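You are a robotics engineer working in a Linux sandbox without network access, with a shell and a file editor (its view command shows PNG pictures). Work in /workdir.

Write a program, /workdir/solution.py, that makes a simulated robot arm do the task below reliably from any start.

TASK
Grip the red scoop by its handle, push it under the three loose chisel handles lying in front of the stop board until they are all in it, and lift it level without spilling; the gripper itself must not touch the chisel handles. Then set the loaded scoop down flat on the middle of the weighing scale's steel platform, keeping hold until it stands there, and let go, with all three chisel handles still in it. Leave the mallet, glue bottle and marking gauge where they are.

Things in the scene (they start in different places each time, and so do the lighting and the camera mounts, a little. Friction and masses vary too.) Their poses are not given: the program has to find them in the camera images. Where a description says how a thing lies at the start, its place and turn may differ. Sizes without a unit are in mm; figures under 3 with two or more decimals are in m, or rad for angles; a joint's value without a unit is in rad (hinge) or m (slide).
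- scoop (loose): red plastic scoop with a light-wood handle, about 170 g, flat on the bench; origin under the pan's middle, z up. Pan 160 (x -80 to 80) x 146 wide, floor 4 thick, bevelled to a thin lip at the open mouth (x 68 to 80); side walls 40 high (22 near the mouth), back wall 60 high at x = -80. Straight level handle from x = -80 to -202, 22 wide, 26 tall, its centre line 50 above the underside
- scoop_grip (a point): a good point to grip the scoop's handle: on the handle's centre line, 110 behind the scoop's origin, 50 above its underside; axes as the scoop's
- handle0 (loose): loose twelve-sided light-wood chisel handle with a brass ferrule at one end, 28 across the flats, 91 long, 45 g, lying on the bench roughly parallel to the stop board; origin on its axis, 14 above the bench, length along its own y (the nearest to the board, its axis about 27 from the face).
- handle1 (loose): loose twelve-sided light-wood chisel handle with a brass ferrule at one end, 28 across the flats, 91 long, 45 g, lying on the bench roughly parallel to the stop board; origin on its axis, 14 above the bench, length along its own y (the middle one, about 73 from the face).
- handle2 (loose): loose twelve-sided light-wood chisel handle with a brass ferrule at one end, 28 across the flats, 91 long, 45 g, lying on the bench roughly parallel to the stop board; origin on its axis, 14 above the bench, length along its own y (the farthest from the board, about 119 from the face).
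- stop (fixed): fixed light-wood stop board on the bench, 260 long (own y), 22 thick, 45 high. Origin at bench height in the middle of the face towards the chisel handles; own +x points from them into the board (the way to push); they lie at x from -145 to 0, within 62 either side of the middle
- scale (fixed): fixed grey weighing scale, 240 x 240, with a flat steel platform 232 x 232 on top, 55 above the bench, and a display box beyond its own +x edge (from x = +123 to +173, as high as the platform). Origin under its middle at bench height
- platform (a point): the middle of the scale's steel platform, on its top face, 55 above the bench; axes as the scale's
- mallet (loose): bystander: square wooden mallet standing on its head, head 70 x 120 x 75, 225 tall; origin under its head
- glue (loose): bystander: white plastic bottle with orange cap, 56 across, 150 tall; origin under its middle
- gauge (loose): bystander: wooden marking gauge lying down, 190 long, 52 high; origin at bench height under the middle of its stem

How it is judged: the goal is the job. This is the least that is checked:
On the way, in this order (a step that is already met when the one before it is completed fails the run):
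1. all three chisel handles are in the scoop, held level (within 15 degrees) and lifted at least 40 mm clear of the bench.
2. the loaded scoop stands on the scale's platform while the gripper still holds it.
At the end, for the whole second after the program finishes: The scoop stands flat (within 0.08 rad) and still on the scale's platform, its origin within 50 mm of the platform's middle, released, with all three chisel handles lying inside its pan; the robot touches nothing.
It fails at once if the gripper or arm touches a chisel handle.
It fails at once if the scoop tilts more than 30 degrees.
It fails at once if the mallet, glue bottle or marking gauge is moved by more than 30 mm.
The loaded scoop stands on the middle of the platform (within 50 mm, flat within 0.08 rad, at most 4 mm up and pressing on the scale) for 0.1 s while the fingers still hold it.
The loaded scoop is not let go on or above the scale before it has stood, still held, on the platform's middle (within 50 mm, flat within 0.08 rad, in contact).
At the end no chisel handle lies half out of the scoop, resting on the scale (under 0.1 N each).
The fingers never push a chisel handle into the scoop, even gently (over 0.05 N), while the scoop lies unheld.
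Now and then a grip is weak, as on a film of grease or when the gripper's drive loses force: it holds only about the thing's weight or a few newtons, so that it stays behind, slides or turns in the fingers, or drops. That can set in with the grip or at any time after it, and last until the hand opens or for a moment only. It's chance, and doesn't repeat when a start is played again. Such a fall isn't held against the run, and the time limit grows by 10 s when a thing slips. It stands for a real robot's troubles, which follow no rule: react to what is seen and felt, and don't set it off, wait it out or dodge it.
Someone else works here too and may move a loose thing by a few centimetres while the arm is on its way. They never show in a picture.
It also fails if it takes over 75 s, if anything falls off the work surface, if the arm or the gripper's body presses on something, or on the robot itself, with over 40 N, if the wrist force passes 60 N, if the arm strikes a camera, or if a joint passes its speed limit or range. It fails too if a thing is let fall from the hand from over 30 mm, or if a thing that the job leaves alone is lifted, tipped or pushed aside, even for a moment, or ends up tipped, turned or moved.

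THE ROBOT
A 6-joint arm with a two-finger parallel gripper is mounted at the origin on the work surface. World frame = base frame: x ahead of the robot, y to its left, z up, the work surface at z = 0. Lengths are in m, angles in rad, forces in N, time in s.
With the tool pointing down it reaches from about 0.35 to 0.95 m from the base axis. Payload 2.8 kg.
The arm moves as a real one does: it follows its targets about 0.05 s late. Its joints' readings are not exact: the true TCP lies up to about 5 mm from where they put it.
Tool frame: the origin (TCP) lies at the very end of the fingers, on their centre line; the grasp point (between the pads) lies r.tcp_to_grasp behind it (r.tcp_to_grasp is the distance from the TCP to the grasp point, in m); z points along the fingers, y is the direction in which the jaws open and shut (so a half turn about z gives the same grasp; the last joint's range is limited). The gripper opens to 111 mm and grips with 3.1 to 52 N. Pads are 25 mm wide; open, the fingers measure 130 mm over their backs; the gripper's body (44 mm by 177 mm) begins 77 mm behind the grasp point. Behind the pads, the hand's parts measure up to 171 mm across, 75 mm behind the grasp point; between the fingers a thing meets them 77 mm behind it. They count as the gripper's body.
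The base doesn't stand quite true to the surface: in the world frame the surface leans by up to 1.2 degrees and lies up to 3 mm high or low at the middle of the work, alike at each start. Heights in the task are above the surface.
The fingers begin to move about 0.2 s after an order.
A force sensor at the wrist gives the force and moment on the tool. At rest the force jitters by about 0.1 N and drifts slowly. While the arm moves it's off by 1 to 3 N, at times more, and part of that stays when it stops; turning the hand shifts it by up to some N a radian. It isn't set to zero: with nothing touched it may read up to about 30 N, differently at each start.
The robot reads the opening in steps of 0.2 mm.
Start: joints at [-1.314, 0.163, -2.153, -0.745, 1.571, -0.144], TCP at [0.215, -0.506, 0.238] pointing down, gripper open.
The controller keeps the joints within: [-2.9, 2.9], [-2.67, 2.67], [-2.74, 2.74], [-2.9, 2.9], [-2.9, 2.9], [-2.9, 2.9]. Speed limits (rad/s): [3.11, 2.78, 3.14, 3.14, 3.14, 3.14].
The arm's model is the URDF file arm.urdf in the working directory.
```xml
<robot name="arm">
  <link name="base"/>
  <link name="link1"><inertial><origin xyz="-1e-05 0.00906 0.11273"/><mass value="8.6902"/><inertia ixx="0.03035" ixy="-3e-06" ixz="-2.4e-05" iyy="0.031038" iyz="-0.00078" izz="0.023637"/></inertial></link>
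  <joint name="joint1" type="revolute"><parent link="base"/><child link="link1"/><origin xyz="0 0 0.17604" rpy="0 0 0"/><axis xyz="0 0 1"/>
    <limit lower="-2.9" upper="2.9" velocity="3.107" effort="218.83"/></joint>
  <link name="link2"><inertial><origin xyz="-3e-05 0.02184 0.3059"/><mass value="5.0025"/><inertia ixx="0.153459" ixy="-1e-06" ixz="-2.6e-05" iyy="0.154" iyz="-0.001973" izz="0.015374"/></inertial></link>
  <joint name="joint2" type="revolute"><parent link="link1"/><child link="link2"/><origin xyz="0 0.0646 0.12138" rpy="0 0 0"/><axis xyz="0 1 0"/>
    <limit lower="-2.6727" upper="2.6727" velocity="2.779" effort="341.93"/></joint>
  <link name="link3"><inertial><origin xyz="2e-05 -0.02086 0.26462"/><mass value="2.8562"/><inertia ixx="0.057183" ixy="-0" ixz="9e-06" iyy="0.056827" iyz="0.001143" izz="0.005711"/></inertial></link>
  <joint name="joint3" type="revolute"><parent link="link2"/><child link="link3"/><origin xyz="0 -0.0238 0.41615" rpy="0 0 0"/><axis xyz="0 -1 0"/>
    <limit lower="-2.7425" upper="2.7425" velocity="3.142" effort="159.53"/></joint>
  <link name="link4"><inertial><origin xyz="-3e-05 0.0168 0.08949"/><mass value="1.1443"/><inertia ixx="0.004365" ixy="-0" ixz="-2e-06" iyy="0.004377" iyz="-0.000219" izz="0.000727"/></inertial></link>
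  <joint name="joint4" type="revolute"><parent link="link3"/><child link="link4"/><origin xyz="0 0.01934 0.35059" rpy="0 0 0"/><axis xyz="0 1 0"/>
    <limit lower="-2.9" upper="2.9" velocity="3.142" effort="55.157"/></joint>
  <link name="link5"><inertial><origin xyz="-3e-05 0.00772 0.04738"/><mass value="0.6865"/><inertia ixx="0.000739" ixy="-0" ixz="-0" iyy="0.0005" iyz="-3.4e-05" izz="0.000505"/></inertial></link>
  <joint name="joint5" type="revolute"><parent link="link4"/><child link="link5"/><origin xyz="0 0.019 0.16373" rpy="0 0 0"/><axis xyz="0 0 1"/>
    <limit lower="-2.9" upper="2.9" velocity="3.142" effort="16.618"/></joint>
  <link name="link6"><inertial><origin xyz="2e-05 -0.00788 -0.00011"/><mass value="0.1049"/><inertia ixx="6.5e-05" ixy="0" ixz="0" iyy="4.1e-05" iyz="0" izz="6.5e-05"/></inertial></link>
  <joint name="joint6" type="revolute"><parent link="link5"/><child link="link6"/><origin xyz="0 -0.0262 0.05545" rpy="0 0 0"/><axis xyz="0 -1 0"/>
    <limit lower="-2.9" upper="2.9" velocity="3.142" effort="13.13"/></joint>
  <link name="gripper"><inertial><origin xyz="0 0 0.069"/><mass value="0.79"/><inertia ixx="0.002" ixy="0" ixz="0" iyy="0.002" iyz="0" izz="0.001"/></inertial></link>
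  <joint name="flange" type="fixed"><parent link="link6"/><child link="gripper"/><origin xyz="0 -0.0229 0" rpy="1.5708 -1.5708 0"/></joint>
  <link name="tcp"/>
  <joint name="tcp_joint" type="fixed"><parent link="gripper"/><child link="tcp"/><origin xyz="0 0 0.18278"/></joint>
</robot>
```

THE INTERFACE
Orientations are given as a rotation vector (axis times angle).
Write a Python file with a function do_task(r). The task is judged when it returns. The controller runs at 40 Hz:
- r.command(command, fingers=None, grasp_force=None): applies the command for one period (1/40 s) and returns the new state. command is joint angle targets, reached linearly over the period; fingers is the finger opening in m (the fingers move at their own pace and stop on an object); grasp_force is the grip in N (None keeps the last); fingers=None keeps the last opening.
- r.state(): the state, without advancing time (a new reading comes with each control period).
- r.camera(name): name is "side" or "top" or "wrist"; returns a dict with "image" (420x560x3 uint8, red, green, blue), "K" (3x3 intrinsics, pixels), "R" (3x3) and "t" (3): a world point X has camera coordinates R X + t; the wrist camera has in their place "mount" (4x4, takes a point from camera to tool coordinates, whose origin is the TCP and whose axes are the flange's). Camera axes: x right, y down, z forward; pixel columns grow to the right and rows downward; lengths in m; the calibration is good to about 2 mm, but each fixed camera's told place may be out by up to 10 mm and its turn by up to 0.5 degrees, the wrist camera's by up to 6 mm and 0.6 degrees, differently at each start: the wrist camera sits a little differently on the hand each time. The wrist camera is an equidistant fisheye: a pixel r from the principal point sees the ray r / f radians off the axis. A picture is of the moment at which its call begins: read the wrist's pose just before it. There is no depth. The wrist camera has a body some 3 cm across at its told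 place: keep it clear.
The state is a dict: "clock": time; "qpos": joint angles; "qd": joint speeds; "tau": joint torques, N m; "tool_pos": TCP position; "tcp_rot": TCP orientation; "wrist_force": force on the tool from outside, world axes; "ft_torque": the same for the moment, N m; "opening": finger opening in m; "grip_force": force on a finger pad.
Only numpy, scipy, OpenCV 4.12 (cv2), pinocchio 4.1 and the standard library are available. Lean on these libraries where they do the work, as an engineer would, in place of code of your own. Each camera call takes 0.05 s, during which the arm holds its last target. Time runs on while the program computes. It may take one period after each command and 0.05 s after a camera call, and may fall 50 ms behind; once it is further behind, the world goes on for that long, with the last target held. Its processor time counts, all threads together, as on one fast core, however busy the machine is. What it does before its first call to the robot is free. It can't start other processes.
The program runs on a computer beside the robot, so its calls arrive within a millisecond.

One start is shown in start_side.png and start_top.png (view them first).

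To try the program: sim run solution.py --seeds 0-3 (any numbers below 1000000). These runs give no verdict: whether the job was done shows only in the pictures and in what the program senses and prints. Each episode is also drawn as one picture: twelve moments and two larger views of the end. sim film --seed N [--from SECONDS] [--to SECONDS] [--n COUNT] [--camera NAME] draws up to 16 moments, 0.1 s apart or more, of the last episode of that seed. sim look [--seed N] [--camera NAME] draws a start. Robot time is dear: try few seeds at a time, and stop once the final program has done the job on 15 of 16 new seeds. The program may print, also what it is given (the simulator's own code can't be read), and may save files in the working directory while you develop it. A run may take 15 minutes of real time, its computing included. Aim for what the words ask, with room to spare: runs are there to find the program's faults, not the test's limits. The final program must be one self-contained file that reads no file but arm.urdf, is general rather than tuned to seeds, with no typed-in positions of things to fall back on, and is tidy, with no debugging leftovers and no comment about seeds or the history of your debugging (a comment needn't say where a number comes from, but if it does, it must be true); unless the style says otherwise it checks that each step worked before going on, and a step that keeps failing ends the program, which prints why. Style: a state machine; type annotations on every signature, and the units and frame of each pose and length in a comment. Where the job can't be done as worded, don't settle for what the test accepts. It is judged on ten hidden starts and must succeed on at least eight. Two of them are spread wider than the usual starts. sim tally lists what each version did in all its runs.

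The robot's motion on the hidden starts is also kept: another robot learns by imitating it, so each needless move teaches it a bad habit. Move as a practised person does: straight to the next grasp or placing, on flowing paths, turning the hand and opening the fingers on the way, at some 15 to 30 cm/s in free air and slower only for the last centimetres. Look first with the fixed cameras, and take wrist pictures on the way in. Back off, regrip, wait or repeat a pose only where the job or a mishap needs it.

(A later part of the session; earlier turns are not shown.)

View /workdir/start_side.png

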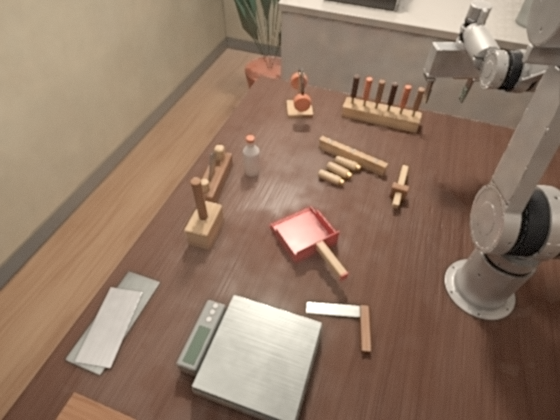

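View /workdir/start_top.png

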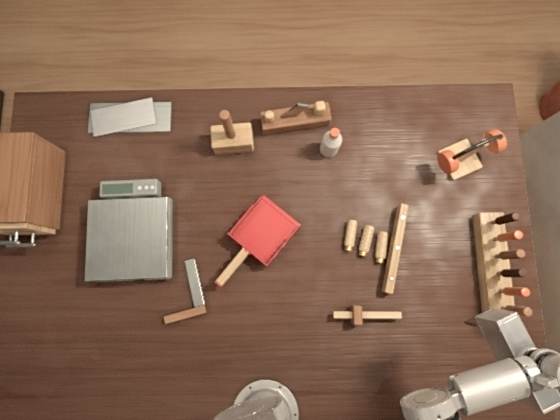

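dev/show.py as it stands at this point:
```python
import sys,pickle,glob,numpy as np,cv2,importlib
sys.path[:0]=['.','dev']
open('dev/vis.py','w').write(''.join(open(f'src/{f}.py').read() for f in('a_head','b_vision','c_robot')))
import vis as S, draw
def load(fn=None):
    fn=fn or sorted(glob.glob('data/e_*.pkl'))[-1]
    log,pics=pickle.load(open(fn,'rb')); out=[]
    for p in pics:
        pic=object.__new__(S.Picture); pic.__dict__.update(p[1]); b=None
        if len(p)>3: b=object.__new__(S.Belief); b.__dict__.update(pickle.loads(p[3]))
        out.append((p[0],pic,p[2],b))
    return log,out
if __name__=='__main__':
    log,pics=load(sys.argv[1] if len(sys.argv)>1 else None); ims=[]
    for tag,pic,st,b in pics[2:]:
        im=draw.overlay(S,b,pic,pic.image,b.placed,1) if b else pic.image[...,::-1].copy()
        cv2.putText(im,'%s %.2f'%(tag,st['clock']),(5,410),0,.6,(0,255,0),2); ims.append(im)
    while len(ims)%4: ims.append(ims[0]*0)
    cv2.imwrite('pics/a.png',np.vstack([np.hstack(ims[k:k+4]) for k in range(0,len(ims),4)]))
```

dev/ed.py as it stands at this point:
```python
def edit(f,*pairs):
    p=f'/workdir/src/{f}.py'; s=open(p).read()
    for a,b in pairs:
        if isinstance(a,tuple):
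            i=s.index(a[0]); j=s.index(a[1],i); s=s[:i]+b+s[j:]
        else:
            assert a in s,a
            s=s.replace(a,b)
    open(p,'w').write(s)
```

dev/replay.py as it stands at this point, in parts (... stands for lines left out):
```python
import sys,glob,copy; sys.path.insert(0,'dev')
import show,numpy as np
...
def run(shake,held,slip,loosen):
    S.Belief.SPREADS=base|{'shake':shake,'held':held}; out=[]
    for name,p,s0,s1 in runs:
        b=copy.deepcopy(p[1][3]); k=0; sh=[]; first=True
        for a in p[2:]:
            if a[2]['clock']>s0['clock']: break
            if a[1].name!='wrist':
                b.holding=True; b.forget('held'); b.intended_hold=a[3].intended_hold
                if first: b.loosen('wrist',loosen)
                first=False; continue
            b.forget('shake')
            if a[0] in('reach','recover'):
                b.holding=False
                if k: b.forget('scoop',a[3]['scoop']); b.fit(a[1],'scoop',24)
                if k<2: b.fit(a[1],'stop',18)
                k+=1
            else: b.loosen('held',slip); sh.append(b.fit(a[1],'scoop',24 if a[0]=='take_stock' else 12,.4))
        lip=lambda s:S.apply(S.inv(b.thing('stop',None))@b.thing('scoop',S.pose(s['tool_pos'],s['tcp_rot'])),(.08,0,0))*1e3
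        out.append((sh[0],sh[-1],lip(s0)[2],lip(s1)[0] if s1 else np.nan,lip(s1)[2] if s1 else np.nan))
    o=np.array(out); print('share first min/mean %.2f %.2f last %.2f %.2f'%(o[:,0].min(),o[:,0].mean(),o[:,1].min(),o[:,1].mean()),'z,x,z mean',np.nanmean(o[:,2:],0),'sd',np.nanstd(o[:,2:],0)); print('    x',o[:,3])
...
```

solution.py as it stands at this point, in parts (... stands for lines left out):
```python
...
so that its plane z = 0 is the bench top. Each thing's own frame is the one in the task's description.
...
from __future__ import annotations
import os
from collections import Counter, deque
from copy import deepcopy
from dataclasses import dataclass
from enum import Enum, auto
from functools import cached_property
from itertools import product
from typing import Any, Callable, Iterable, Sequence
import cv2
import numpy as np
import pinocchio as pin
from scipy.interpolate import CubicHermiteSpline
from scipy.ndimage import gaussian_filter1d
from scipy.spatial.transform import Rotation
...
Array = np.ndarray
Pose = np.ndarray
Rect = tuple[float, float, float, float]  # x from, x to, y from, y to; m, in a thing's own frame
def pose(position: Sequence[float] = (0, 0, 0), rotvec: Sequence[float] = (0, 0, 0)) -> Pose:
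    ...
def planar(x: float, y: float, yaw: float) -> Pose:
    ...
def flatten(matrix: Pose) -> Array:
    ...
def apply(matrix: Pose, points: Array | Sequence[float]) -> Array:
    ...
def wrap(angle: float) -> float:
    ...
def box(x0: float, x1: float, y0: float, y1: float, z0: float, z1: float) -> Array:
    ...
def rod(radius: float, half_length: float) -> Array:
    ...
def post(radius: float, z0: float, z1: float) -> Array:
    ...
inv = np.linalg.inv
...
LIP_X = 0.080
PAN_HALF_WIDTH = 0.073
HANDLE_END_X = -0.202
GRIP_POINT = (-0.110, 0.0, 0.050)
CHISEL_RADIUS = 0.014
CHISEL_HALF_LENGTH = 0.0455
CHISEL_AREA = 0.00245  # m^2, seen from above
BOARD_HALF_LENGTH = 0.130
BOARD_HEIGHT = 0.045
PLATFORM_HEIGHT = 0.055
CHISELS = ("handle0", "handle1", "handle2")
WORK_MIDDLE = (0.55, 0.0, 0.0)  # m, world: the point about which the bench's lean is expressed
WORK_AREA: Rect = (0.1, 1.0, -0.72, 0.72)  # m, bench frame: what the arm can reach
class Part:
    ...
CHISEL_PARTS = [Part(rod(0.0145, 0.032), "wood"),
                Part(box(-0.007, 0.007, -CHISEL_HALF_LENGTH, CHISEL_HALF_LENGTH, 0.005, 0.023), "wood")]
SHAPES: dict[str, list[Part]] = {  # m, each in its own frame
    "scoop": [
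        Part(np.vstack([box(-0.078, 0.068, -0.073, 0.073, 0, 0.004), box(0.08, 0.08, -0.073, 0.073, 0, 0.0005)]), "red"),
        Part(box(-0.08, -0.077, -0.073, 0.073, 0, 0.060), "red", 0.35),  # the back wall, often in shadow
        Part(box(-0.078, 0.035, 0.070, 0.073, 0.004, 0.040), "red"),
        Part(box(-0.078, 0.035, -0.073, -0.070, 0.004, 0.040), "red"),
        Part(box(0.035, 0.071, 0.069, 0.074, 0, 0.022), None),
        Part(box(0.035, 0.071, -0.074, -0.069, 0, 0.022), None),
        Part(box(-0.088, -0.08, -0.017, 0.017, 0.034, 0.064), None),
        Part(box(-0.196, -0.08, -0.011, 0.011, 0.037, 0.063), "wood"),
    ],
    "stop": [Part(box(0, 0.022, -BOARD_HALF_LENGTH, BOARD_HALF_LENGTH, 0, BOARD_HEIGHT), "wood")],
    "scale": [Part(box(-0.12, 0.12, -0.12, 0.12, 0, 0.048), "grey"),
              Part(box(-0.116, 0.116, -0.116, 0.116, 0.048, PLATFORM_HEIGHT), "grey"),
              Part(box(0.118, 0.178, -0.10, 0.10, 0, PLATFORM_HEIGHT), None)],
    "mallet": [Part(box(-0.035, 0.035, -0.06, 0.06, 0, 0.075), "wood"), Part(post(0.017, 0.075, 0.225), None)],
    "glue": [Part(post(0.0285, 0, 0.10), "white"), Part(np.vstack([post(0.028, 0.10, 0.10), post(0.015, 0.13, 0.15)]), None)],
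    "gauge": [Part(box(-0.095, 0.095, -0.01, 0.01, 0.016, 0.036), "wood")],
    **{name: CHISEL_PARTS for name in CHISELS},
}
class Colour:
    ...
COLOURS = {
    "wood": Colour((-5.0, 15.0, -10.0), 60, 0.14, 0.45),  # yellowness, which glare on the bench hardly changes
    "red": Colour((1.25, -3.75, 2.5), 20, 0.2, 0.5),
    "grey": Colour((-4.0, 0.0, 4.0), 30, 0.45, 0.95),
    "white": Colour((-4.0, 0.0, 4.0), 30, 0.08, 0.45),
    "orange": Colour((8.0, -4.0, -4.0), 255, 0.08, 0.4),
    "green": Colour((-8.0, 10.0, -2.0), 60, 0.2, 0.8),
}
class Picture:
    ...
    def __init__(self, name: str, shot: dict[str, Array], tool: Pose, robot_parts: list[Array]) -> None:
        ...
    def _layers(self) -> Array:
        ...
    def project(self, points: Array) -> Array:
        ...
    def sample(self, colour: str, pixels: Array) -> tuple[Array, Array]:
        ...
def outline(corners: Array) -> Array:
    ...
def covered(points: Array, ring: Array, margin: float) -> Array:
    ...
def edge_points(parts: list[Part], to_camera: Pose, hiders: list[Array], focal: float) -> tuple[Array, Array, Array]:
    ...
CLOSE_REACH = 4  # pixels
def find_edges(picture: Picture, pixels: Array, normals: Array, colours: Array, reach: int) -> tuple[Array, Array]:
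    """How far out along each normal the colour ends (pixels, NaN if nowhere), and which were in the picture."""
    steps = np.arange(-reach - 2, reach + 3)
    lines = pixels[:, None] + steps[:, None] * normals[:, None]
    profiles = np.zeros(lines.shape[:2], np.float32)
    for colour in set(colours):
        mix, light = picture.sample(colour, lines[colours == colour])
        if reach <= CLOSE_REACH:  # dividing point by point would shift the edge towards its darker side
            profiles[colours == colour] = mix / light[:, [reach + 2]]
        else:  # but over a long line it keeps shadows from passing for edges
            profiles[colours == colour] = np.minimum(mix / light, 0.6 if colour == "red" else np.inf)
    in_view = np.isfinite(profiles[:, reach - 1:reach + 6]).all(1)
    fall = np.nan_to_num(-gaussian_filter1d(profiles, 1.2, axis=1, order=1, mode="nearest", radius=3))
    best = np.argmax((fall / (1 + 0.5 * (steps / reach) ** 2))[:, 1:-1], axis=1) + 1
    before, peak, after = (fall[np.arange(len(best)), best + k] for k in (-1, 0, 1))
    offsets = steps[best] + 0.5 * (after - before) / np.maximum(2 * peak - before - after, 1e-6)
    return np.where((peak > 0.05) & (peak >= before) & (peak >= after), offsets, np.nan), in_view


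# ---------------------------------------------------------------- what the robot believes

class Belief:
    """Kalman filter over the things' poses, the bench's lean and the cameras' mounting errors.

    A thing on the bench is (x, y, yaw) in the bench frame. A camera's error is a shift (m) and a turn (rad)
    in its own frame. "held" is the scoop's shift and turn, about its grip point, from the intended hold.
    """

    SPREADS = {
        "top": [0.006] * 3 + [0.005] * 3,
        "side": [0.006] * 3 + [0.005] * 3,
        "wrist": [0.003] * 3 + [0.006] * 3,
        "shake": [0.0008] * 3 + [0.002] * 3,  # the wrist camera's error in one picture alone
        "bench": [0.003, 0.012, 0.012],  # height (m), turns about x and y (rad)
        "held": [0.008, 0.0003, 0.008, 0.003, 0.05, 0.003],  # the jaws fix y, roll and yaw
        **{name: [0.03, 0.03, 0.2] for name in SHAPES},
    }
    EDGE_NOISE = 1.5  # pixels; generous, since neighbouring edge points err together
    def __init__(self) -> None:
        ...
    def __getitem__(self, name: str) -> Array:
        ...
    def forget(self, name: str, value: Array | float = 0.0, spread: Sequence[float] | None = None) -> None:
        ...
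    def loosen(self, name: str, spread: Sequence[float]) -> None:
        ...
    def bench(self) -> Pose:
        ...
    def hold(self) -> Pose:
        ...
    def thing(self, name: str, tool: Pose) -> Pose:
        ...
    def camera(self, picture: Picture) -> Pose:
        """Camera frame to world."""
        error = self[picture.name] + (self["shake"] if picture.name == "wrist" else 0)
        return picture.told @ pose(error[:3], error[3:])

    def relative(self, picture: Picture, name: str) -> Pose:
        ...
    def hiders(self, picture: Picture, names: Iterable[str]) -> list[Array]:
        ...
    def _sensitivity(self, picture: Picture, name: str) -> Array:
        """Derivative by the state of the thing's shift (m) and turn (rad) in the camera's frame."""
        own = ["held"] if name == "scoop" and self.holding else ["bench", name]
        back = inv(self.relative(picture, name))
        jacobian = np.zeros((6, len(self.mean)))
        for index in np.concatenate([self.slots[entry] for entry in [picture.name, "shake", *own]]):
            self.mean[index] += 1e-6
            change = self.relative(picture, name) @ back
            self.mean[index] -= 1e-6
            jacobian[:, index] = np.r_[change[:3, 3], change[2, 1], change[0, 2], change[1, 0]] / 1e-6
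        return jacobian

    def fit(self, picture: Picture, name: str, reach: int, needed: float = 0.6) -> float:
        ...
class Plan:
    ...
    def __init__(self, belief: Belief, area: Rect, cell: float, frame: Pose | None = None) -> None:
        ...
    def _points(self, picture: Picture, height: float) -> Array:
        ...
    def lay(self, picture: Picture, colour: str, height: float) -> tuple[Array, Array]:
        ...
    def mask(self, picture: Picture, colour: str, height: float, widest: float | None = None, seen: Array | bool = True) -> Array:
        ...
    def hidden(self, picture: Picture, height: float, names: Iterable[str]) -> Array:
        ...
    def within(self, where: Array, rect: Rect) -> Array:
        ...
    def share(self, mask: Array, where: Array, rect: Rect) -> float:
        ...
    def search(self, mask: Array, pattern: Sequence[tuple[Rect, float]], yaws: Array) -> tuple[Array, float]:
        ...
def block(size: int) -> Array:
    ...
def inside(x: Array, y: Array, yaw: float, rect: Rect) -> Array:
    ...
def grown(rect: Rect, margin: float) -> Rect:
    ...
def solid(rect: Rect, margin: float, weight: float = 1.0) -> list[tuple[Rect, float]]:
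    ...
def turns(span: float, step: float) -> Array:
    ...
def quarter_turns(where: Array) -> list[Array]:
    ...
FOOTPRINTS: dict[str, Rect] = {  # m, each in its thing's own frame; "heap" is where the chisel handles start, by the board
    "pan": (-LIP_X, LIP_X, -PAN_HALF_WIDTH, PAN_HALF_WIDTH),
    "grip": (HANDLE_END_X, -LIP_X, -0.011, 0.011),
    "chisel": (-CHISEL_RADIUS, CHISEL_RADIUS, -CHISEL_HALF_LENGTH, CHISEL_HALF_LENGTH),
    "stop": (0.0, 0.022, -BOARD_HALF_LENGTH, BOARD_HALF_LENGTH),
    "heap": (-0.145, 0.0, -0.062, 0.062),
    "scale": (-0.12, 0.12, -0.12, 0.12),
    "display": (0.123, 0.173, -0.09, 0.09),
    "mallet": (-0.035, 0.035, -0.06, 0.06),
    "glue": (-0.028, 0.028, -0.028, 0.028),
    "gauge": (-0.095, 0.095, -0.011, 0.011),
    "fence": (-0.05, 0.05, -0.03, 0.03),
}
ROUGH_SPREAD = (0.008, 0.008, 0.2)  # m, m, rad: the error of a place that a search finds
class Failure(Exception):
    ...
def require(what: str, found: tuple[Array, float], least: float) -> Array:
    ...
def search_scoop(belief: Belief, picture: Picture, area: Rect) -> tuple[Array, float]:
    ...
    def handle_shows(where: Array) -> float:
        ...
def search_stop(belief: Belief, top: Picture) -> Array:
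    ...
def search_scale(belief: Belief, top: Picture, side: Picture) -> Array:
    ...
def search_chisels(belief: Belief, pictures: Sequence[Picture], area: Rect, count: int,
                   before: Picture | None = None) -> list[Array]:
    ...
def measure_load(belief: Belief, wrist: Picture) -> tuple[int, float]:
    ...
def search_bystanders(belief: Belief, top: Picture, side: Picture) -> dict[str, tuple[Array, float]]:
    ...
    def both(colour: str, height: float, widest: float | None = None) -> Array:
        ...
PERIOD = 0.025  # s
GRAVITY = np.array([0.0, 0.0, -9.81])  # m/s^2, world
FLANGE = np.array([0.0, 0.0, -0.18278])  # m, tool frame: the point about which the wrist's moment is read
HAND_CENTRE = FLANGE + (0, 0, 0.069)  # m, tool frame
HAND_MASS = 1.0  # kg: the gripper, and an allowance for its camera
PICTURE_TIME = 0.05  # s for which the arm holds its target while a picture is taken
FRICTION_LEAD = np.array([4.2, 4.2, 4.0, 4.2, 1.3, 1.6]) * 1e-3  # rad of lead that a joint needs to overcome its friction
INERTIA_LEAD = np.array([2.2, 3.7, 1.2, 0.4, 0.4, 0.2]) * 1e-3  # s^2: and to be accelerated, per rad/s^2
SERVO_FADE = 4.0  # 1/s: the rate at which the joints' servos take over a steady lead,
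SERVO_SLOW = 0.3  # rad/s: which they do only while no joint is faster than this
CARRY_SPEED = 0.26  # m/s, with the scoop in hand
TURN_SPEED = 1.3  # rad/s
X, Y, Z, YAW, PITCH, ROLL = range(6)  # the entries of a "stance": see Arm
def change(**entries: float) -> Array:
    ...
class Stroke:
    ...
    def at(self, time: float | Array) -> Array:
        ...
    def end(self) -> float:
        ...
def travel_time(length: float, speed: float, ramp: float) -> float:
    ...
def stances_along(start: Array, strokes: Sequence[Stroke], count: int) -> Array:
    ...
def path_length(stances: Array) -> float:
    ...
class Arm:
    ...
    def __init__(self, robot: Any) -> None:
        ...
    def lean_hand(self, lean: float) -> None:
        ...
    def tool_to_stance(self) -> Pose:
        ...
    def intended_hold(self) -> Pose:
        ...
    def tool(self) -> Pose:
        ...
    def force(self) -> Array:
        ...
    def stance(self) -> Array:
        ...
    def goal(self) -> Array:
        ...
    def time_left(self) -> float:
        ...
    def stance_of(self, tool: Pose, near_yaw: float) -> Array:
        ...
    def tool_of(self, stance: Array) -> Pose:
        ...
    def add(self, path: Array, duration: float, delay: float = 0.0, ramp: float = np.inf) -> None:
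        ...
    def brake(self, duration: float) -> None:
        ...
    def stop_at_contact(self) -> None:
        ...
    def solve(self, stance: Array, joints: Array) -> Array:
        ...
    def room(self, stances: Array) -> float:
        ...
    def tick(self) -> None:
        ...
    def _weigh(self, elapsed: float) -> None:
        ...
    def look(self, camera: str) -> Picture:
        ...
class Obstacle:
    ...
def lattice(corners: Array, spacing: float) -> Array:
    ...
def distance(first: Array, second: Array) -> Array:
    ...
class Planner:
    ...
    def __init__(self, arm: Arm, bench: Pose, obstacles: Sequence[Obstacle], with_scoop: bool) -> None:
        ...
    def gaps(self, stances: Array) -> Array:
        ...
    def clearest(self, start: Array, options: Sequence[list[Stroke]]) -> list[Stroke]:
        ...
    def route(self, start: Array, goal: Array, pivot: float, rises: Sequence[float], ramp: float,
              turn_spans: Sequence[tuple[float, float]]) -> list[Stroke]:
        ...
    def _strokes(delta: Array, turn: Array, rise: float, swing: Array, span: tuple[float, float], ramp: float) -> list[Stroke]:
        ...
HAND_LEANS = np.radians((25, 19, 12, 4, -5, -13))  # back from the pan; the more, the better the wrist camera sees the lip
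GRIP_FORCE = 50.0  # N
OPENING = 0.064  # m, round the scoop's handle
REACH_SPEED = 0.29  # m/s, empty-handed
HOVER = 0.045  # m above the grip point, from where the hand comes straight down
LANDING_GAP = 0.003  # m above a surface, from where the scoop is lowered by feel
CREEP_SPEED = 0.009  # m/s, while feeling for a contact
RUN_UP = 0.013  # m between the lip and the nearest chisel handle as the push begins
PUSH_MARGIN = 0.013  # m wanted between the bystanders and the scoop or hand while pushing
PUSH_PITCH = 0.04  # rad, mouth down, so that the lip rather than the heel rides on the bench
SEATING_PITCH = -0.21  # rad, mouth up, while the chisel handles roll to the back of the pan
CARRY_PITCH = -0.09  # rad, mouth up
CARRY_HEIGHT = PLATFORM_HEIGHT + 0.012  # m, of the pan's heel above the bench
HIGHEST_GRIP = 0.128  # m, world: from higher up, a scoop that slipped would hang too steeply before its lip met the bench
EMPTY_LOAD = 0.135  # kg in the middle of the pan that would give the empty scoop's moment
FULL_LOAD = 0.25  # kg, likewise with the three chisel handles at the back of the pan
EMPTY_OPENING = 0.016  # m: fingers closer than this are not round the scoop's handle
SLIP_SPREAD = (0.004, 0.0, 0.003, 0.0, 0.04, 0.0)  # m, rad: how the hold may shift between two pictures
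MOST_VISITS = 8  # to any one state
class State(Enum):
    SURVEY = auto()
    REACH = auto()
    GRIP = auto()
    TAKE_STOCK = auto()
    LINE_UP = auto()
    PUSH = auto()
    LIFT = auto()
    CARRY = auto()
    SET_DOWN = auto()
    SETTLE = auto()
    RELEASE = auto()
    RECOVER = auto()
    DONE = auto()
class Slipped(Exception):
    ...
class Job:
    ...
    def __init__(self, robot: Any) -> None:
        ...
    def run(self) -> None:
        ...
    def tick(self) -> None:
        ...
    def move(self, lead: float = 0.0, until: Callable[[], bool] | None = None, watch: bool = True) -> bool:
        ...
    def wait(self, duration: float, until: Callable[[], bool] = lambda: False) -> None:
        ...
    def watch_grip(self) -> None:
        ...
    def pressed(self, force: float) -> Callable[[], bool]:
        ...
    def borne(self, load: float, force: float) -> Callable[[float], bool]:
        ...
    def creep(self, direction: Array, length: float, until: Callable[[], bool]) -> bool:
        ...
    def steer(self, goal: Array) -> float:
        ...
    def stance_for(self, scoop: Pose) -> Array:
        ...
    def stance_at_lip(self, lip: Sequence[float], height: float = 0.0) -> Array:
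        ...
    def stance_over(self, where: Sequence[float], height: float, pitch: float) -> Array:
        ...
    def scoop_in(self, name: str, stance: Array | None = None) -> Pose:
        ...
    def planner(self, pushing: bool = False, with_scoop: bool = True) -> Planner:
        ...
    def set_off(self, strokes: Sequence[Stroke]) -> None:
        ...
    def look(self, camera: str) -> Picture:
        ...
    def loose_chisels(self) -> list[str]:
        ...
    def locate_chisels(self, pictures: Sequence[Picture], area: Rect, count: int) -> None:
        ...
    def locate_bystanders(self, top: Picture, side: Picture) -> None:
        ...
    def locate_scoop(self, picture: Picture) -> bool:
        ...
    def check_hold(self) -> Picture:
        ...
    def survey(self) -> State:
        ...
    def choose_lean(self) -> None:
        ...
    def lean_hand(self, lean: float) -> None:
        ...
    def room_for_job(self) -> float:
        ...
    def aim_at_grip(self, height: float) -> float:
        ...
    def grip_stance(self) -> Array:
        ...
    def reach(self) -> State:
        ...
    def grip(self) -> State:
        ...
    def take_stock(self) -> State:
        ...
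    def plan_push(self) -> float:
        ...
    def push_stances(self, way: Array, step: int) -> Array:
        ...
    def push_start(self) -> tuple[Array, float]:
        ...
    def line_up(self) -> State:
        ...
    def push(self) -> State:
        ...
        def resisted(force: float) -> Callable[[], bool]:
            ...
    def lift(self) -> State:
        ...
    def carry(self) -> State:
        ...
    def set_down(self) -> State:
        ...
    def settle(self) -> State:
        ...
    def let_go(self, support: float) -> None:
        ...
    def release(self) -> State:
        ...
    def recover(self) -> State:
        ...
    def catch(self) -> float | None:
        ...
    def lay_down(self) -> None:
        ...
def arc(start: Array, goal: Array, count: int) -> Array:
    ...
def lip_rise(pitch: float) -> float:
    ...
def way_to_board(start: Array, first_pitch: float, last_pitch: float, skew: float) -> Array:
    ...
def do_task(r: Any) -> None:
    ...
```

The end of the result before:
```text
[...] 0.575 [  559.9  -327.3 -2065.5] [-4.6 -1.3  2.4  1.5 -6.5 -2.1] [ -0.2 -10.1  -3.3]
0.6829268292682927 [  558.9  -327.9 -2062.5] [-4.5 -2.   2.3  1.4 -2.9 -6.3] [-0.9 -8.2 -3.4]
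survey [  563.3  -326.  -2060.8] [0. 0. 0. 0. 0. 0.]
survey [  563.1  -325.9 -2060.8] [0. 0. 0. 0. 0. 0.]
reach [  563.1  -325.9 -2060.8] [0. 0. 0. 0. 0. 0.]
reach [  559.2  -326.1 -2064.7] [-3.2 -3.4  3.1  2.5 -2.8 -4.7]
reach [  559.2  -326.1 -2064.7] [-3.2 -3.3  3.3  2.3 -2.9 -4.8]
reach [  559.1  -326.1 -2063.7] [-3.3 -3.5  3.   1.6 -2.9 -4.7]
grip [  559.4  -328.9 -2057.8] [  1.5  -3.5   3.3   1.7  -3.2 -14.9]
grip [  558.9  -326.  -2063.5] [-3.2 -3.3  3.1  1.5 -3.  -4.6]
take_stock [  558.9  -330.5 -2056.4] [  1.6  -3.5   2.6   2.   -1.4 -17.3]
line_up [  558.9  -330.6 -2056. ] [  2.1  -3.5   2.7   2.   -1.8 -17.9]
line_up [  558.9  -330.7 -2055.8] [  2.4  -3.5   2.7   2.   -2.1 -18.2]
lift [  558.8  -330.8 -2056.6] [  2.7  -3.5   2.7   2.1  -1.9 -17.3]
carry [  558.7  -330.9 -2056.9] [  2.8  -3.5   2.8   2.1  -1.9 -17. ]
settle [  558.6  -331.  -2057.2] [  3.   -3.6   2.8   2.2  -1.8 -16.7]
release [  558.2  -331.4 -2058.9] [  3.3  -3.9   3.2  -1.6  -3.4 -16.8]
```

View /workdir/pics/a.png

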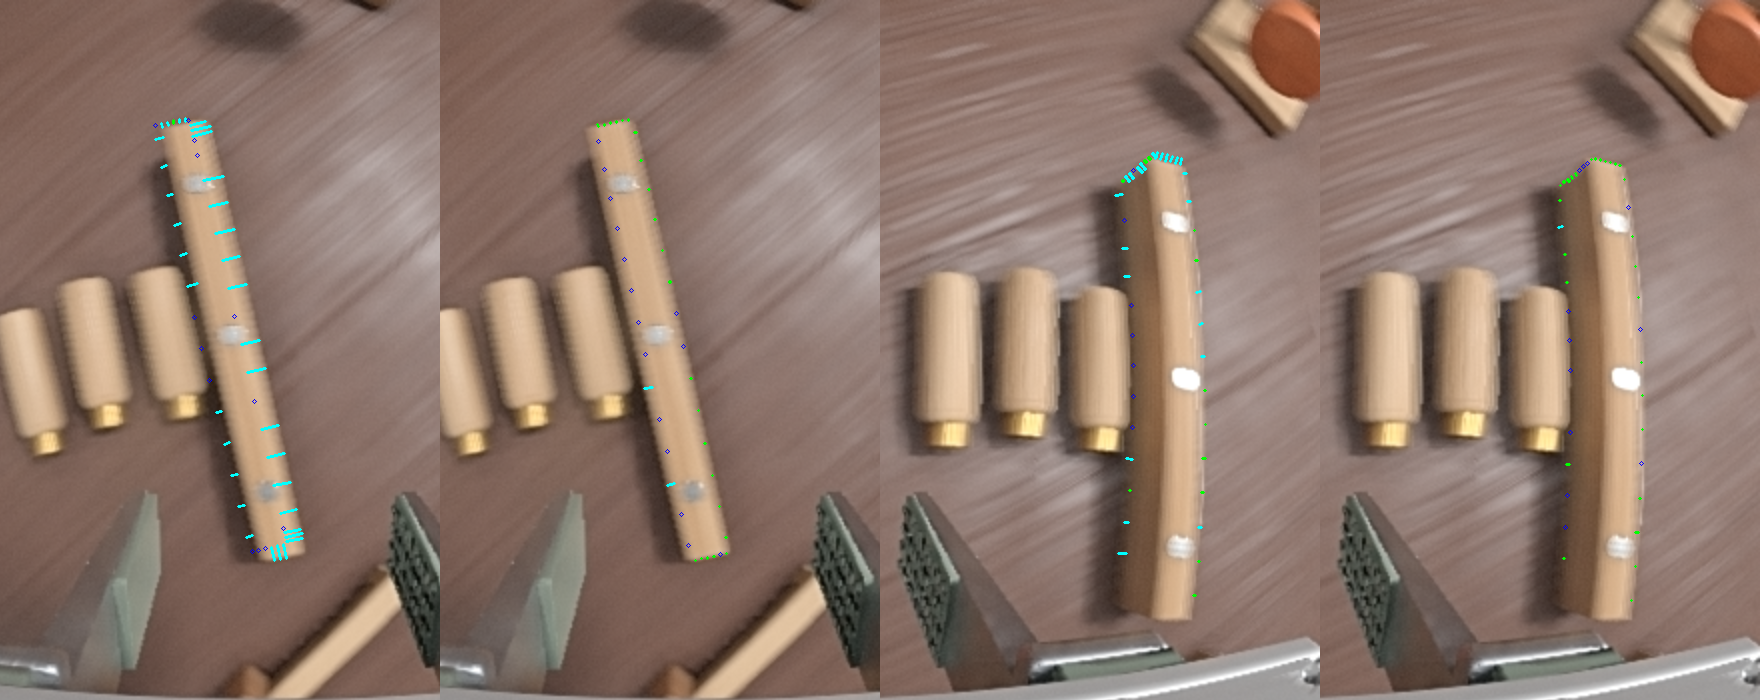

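```bash
cd /workdir; cat > dev/res3.py <<'E'
import sys,glob,copy,cv2; sys.path.insert(0,'dev')
import show,numpy as np
np.set_printoptions(precision=1,suppress=True,linewidth=220)
S=show.S
for f in sorted(glob.glob('data/e_*'))[-22:]:
    log,p=show.load(f); tags=[l[0] for l in log]
    if 'push' not in tags: continue
    i=tags.index('push'); j=next(k for k in range(i,len(tags)) if tags[k]!='push'); s=log[j-1][1]
    if tags[j]!='lift': continue
    B=[a for a in p if a[2]['clock']<s['clock']][-1][3]
    lip=lambda b:S.apply(S.inv(b.thing('stop',None))@b.thing('scoop',S.pose(s['tool_pos'],s['tcp_rot'])),(.08,0,0))[0]*1e3
    row=['%5.1f'%lip(B)]
    for a in p[2:4]:
        b=copy.deepcopy(B); b.covariance=np.diag(np.diag(b.covariance)); 
        for n in('wrist','bench'): b.forget(n,b[n],[1e-5]*len(b[n]))
        b.forget('shake',0,[1e-5]*6); b.forget('stop',b['stop']); ok=b.fit(a[1],'stop',18,.3); row.append('%5.1f (%.2f)'%(lip(b),ok))
    print(f[-8:-4],*row,'wrist',B['wrist']*1e3,'sd',np.sqrt(np.diag(B.covariance))[np.r_[B.slots['wrist'],B.slots['stop']]]*1e3,B['bench']*1e3)
E
python dev/res3.py
```

```text
3779  -3.7  -3.7 (0.00)  -4.9 (0.96) wrist [ 2.7  7.8  1.  -6.1 -5.1 -8.6] sd [1.1 1.9 2.  4.2 4.1 2.8 1.6 1.9 5.5] [ 1.4 -8.8 -5.2]
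0385  -0.2  -0.2 (0.00)  -0.2 (0.81) wrist [ 2.7 -0.3  2.5  5.  -8.5 -5.8] sd [1.  1.9 2.  4.4 3.5 2.8 1.8 1.4 4.4] [ 2.1 -8.8 -2.9]
2252  -0.8  -0.8 (0.00)  -4.0 (0.67) wrist [ 2.7  7.7  1.9 -6.7 -4.6 -9.2] sd [1.1 1.9 2.  4.3 4.2 2.8 1.6 1.9 6.1] [ 1.4 -9.3 -6.1]
8158   4.1   4.1 (0.00)   4.0 (0.69) wrist [ 2.7 -1.6  2.6  5.2 -8.8 -8.1] sd [1.  1.8 2.  4.3 3.5 2.7 1.8 1.4 4.3] [ 1.7 -9.5 -4.4]
2686  -2.7  -2.0 (1.00)  -2.7 (0.00) wrist [ 2.4 -2.2  2.9  2.2 -3.9  2.3] sd [0.9 1.7 1.9 3.9 3.3 2.4 1.3 1.4 4.4] [  2.  -10.   -6.2]
6744  -2.5  -2.5 (0.00)  -1.6 (0.85) wrist [-0.3  5.3  2.7 -4.4  3.5 -4.5] sd [0.9 1.7 1.9 4.1 4.  2.3 1.3 1.5 5.8] [ 1.4 -7.  -4.3]
9374   1.8   1.8 (0.85)  -0.7 (0.94) wrist [ -1.    4.3   1.6  -7.9  -3.3 -11.4] sd [0.9 1.9 1.9 4.  3.5 2.7 1.5 1.6 4.9] [ 0.9 -1.3 -0.2]
4235  -1.2  -1.2 (0.00)  -1.6 (0.86) wrist [-0.6  1.1  3.7 -1.2 -3.2  1. ] sd [0.9 1.8 1.9 4.1 3.5 2.6 1.6 1.5 4.9] [ 3.  -6.2 -4.1]
5119   0.4   0.4 (0.00)  -0.1 (0.93) wrist [  4.2   0.9   0.4  -1.6  -3.8 -12.7] sd [0.9 1.7 1.9 4.1 3.4 2.4 1.5 1.2 4.3] [-0.9 -6.1 -7.8]
4997   1.1   3.6 (1.00)   0.3 (0.86) wrist [-1.3  2.4  3.2 -5.4 -6.  -7.7] sd [0.7 1.7 1.9 4.  2.9 2.2 1.4 1.1 4.2] [ 1.8 -6.9 -5.4]
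0769  -0.2  -0.7 (1.00)  -0.8 (0.73) wrist [  0.4   5.2   3.9  -3.4  -0.8 -10.1] sd [1.  1.9 1.9 4.1 3.7 2.8 1.5 1.6 4.5] [ 2.9 -5.7 -2.4]
0381   3.1   2.5 (1.00)   2.0 (0.85) wrist [ -1.6  -1.6   3.5   0.1 -11.8  -6.3] sd [1.  1.8 1.9 4.2 3.6 2.7 1.6 1.4 4.5] [ 3.1 -5.6 -8.1]
3600  -0.6   0.6 (0.81)   0.7 (0.93) wrist [ -0.6   3.2   1.8  -3.9  -5.5 -10.3] sd [1.  2.2 2.  4.3 3.8 2.9 1.6 1.7 6.6] [ 0.9 -6.6 -6.5]
8821  -4.2  -4.2 (0.00)  -4.2 (0.00) wrist [-0.7  2.6 -0.8  0.9  0.4  3.6] sd [1.  2.  2.  4.4 3.7 2.8 1.7 1.6 8.2] [  0.  -12.6   2.8]
5901  -0.8  -0.8 (0.00)  -0.5 (0.93) wrist [  1.5   7.4   4.2 -10.5  -2.9  -7.8] sd [0.9 2.1 2.  4.1 3.4 2.8 1.5 1.6 5.1] [ 2.7 -3.6  1.1]
9868  -1.2  -1.2 (0.00)  -0.8 (0.86) wrist [ -0.4   1.7   4.   -0.8  -5.7 -13.6] sd [1.  2.  2.  4.4 3.6 2.7 1.7 1.7 6. ] [ 1.2 -6.7 -4.8]
5192  -0.5  -0.0 (0.81)   0.6 (0.86) wrist [-0.6  3.3  1.7 -3.6 -5.2 -9.9] sd [1.  2.2 2.  4.3 3.7 2.9 1.6 1.7 6.3] [ 1.  -6.4 -6.2]
4635  -0.6  -0.6 (0.00)  -0.5 (0.83) wrist [-0.1 -2.6  3.1  4.8  1.  -0.9] sd [1.  2.  2.  4.2 3.9 3.  1.5 1.6 5.3] [ 2.2 -8.4 -5.5]
1534  11.4  11.4 (0.00)  10.3 (0.52) wrist [  2.4  -3.5   2.7   2.   -2.1 -18.2] sd [1.  1.9 2.  4.5 3.7 2.9 2.  1.7 7.3] [  0.4 -14.7  -7.5]
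1695  -1.7  -1.7 (0.00)  -2.1 (1.00) wrist [ 1.1  9.5  3.7 -9.3 -1.6 -9.1] sd [1.  1.9 1.9 4.  3.6 2.7 1.5 1.6 5. ] [ 3.2 -4.4 -1.3]
```

```bash
cd /workdir; python dev/show.py data/e_1799222477379681534.pkl; python dev/plot.py data/e_1799222477379681534.pkl;  python -c "
import cv2,numpy as np;i=cv2.imread('pics/a.png');j=cv2.imread('pics/b.png')[:510];cv2.imwrite('pics/a.png',np.vstack([i[420:],cv2.resize(j,(2240,600))]))"
```

View /workdir/pics/a.png

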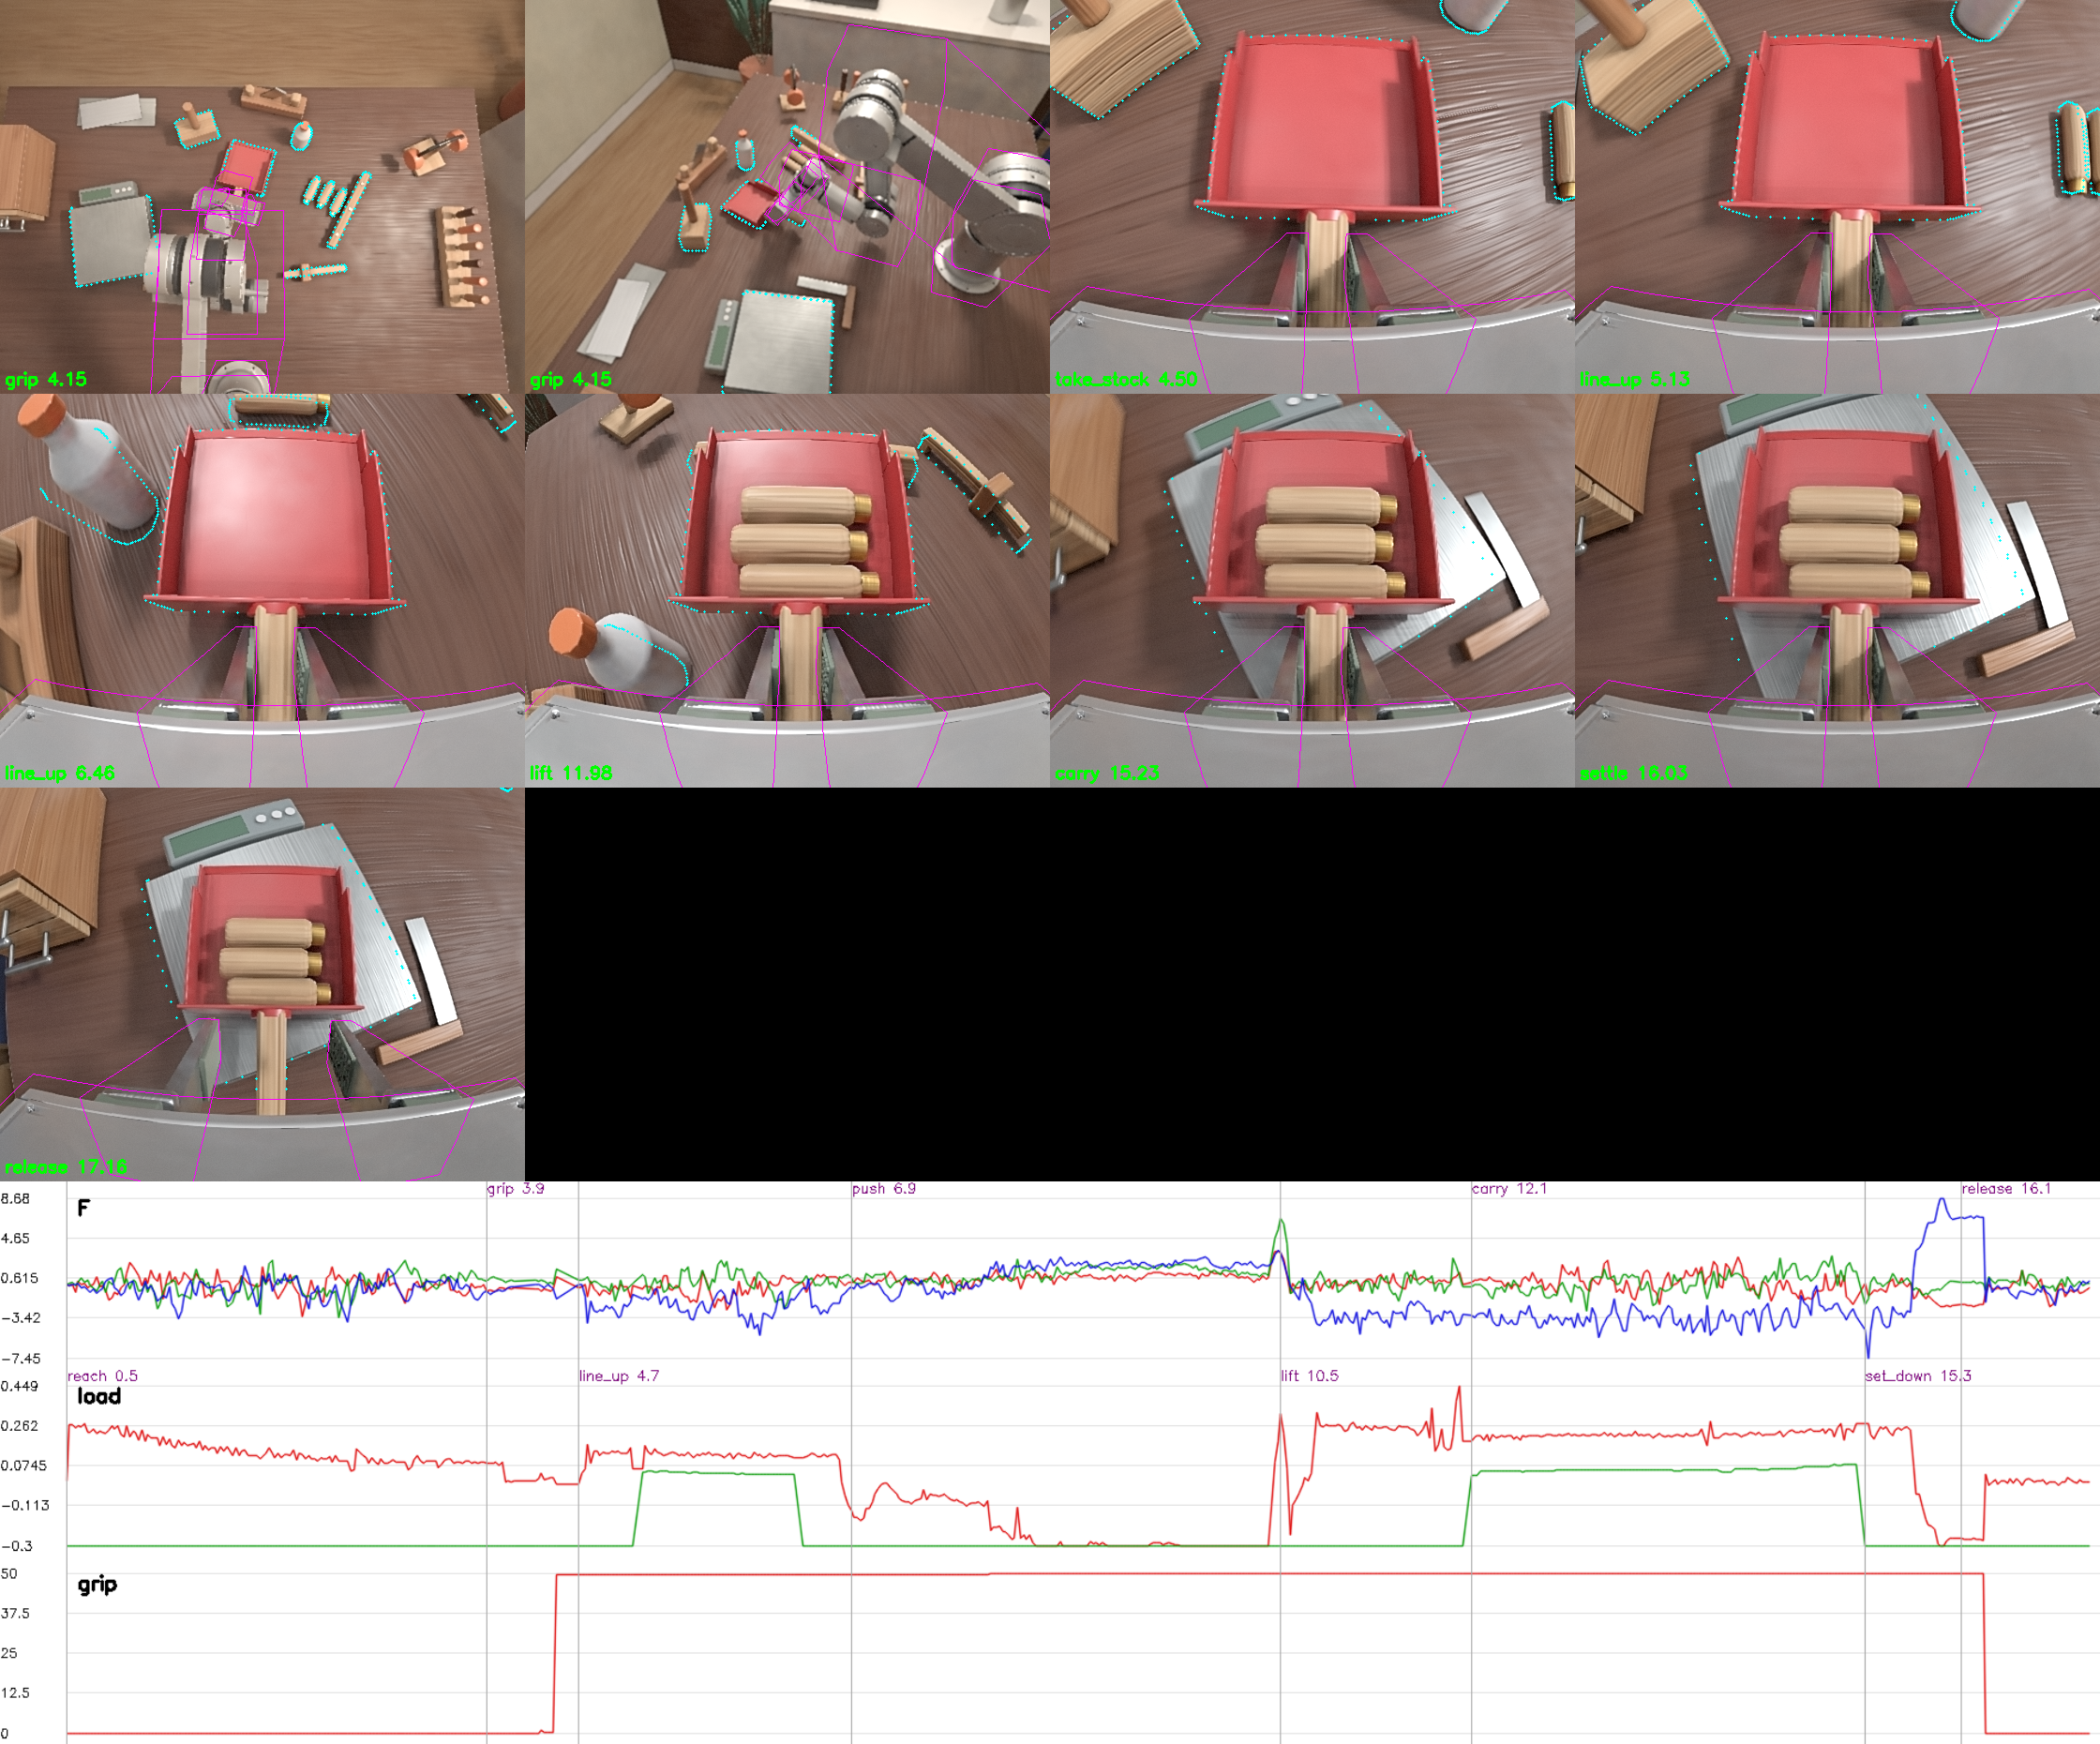

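```bash
cd /workdir; python - <<'E'
import sys; sys.path.insert(0,'dev')
from ed import edit
edit('b_vision',
('''        "wrist": [0.003]''','''        "arm": [0.004, 0.004, 0.002, 0.002, 0.002, 0.006],  # by which the arm's readings miss the fixed cameras' world
        "wrist": [0.003]'''),
('''        error = self[picture.name] + (self["shake"] if picture.name == "wrist" else 0)
        return picture.told @ pose(error[:3], error[3:])
''','''        if picture.name == "wrist":
            return picture.told @ pose(*np.split(self["wrist"] + self["shake"], 2))
        return pose(*np.split(self["arm"], 2)) @ picture.told @ pose(*np.split(self[picture.name], 2))
'''),
('''for entry in [picture.name, "shake", *own]]''','''for entry in [picture.name, shared, *own]]'''),
('''        back = inv(self.relative(picture, name))
''','''        shared = "shake" if picture.name == "wrist" else "arm"
        back = inv(self.relative(picture, name))
'''))
E
cat > dev/replay.py <<'E'
import sys,glob,copy; sys.path.insert(0,'dev')
import show,numpy as np,pinocchio as pin
np.set_printoptions(precision=1,suppress=True,linewidth=250)
S=show.S; base=dict(S.Belief.SPREADS)
m=pin.buildModelFromUrdf('arm.urdf'); d=m.createData(); fr=m.getFrameId('tcp')
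def fk(q): pin.framesForwardKinematics(m,d,q); return d.oMf[fr].homogeneous.copy()
runs=[]
for f in sorted(glob.glob('data/e_*'))[-27:]:
    log,p=show.load(f); tags=[l[0] for l in log]
    if 'push' not in tags: continue
    i=tags.index('push'); j=next(k for k in range(i,len(tags)) if tags[k]!='push')
    if tags[j]=='lift': runs.append((f[-8:-4],p,log[i-1][1],log[j-1][1]))
def run(arm,tau,blur,need,chis):
    S.Belief.SPREADS=base|{'arm':np.array(base['arm'])*arm+1e-5}; out=[]
    for name,p,s0,s1 in runs:
        b=S.Belief(); o=p[1][3]; top,side=p[0][1],p[1][1]
        for n in('scoop','scale','stop'): b.forget(n,o[n])
        for n in('scoop','scale','stop'): b.fit(top,n,5,.5)
        for n in S.CHISELS: b.forget(n,o[n],(.005,.005,.1))
        for n in S.CHISELS: b.fit(top,n,3)
        b.fit(side,'scoop',12); b.fit(side,'stop',8)
        for n in('mallet','glue'): b.forget(n,o[n],S.ROUGH_SPREAD); b.fit(top,n,5,.5); b.fit(side,n,5,.5)
        k=0; sh=[]; P=[a for a in p[2:] if a[2]['clock']<=s0['clock']]; nc=0
        for a in P:
            if a[1].name!='wrist':
                b.holding=True; b.forget('held'); b.intended_hold=a[3].intended_hold; continue
            pic=copy.copy(a[1]); q,qd=a[2]['qpos'],a[2]['qd']; D=fk(q-1e-3*qd)@S.inv(fk(q)); tw=pin.log6(S.inv(pic.told)@D@pic.told).vector*1e3
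            D=fk(q-tau*qd)@S.inv(fk(q)); pic.tool=D@pic.tool; pic.told=D@pic.told
            b.forget('shake',0,np.hypot(base['shake'],blur*tw))
            if a[0] in('reach','recover'):
                b.holding=False
                if k: b.forget('scoop',a[3]['scoop']); b.fit(pic,'scoop',24)
                if k<2: b.fit(pic,'stop',18,need)
                k+=1
            else:
                b.loosen('held',(.004,0,.003,0,.04,0)); sh.append(b.fit(pic,'scoop',20,.5))
                if chis&2 and a[0]=='take_stock':
                    for n in('mallet','glue'): b.fit(pic,n,10)
                if chis&1 and a is P[-1]: nc=sum(b.fit(pic,n,12,.5)>0 for n in S.CHISELS)
        lip=lambda s:S.apply(S.inv(b.thing('stop',None))@b.thing('scoop',S.pose(s['tool_pos'],s['tcp_rot'])),(.08,0,0))*1e3
        out.append((sh[0],nc,lip(s0)[2],lip(s1)[0],lip(s1)[2]))
    o=np.array(out); print((arm,tau,blur,need,chis),'share min %.2f nc %.1f'%(o[:,0].min(),o[:,1].mean()),'z,x,z mean',np.nanmean(o[:,2:],0),'sd',np.nanstd(o[:,2:],0),'x',o[:,3])
for a in eval(sys.argv[1]): run(*a)
E
export OMP_NUM_THREADS=1; (python dev/replay.py "[(0,0,0,.6,0),(1,0,0,.6,0),(1,0,0,.45,0)]" & python dev/replay.py "[(1,.008,0,.45,0),(1,.016,0,.45,0),(1,-.008,0,.45,0)]" & python dev/replay.py "[(1,0,.01,.45,0),(1,0,.01,.45,1),(1,0,.01,.45,3)]" & python dev/replay.py "[(1,.008,.008,.45,1),(1,.008,.008,.45,3),(1.6,.008,.008,.45,3)]" & wait)
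```

```text
(0, 0, 0, 0.6, 0) share min 0.61 nc 0.0 z,x,z mean [ 0.   0.4 -1.5] sd [0.8 2.9 0.9] x [ 3.1  2.2 -3.   0.4 -2.1 -0.5  0.6  3.1 -2.7 -0.3  1.8 -1.4 -0.3  2.3  0.2  3.4 -0.9 -3.3 -1.2 -1.  -0.7 -0.9 11.2 -1. ]
(1, 0, 0, 0.6, 0) share min 0.56 nc 0.0 z,x,z mean [-0.   0.3 -1.6] sd [0.8 2.3 1. ] x [ 3.2  2.3 -2.   1.6 -2.2 -0.4  0.7  3.3 -2.6 -0.2  1.9 -1.4 -0.3  2.4 -0.   3.3 -0.9 -3.7 -1.1 -0.9 -0.8 -1.6  6.8 -1. ]
(1, 0, 0, 0.45, 0) share min 0.56 nc 0.0 z,x,z mean [-0.1  0.4 -1.6] sd [0.8 2.2 1. ] x [ 3.2  2.3 -2.   1.6 -2.2 -0.4  0.7  3.3 -2.6 -0.2  1.9 -1.4 -0.3  2.4 -0.   3.3 -0.9 -2.2 -1.1 -0.9 -0.8 -0.7  6.8 -1. ]
(1, 0.008, 0, 0.45, 0) share min 0.00 nc 0.0 z,x,z mean [-0.5 -1.4 -1.9] sd [0.9 2.2 1.1] x [ 2.2 -0.2 -3.4 -0.6 -4.2 -2.2 -1.   1.5 -4.9 -1.8  0.  -3.1 -2.3  0.3 -1.5  1.3 -2.2 -3.1 -3.  -2.6 -1.7 -2.5  5.  -2.8]
(1, 0.016, 0, 0.45, 0) share min 0.61 nc 0.0 z,x,z mean [-1.  -3.2 -2.3] sd [1.  2.2 1.2] x [ 1.2 -2.3 -6.  -2.9 -5.9 -4.1 -3.2 -0.4 -7.  -4.  -1.8 -5.  -4.4 -1.7 -3.2 -1.1 -3.3 -4.3 -4.8 -4.  -2.9 -4.1  3.1 -4.6]
(1, -0.008, 0, 0.45, 0) share min 0.59 nc 0.0 z,x,z mean [ 0.4  2.2 -1.2] sd [0.9 2.3 1.1] x [ 4.4  4.7  0.4  3.9 -0.3  1.3  2.7  5.  -0.4  2.   3.7  0.5  1.9  4.1  1.7  5.3  0.2 -0.7  0.8  0.5  0.4  0.8  8.7  0.9]
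(1, 0, 0.01, 0.45, 0) share min 0.65 nc 0.0 z,x,z mean [-0.   1.6 -1.5] sd [0.8 3.2 1. ] x [ 5.5  3.3 -2.3  2.7 -0.4  1.5  2.9  4.7 -4.  -0.1  2.9 -1.2  1.1  4.6  1.8  6.3  0.4 -3.6  1.   1.2  0.7 -1.8 10.8  1.2]
(1, 0, 0.01, 0.45, 1) share min 0.65 nc 0.3 z,x,z mean [-0.1  1.4 -1.6] sd [0.9 3.3 1. ] x [ 5.5  3.3 -2.3  2.7 -0.4 -3.5  2.9  4.7 -3.1 -0.1  2.9 -1.8  1.1  4.6  1.8  6.3  0.4 -2.8  1.   0.6 -0.5 -1.8 10.8  0.8]
(1, 0, 0.01, 0.45, 3) share min 0.65 nc 0.5 z,x,z mean [-0.1  0.2 -1.8] sd [0.9 2.9 1.1] x [ 4.   1.9 -0.1  2.7 -3.3 -3.5 -0.2  1.3 -3.3 -3.5  0.8 -1.7  1.1  1.9  0.8  4.4  0.4 -3.7 -1.3 -1.  -0.5 -1.   8.8 -0.4]
(1, 0.008, 0.008, 0.45, 1) share min 0.68 nc 0.7 z,x,z mean [-0.5 -0.4 -2. ] sd [1.  2.7 1.2] x [ 2.8  1.6 -3.9  0.6 -2.3 -4.1  0.5  1.3 -4.  -1.5  0.8 -2.2 -0.9  1.   0.5  1.8 -1.  -3.2 -1.7 -0.1 -0.7 -1.5  8.6 -1.1]
(1, 0.008, 0.008, 0.45, 3) share min 0.68 nc 0.6 z,x,z mean [-0.5 -0.9 -2.1] sd [0.9 2.6 1.1] x [ 3.2  0.9 -1.5  0.6 -4.6 -4.3 -1.7  1.3 -3.9 -4.  -0.1 -2.2 -0.9  0.7  0.   0.4 -1.  -4.  -2.  -1.6 -0.7 -1.4  7.4 -1.1]
(1.6, 0.008, 0.008, 0.45, 3) share min 0.59 nc 0.6 z,x,z mean [-0.5 -1.  -2. ] sd [0.8 2.5 1. ] x [ 2.9  0.6 -1.6 -0.2 -4.9 -4.2 -1.7  0.1 -3.7 -4.3  0.1 -2.6 -0.9  0.3 -0.3  0.9 -1.1 -3.6 -2.  -2.4 -0.9 -1.5  6.8  0. ]
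```

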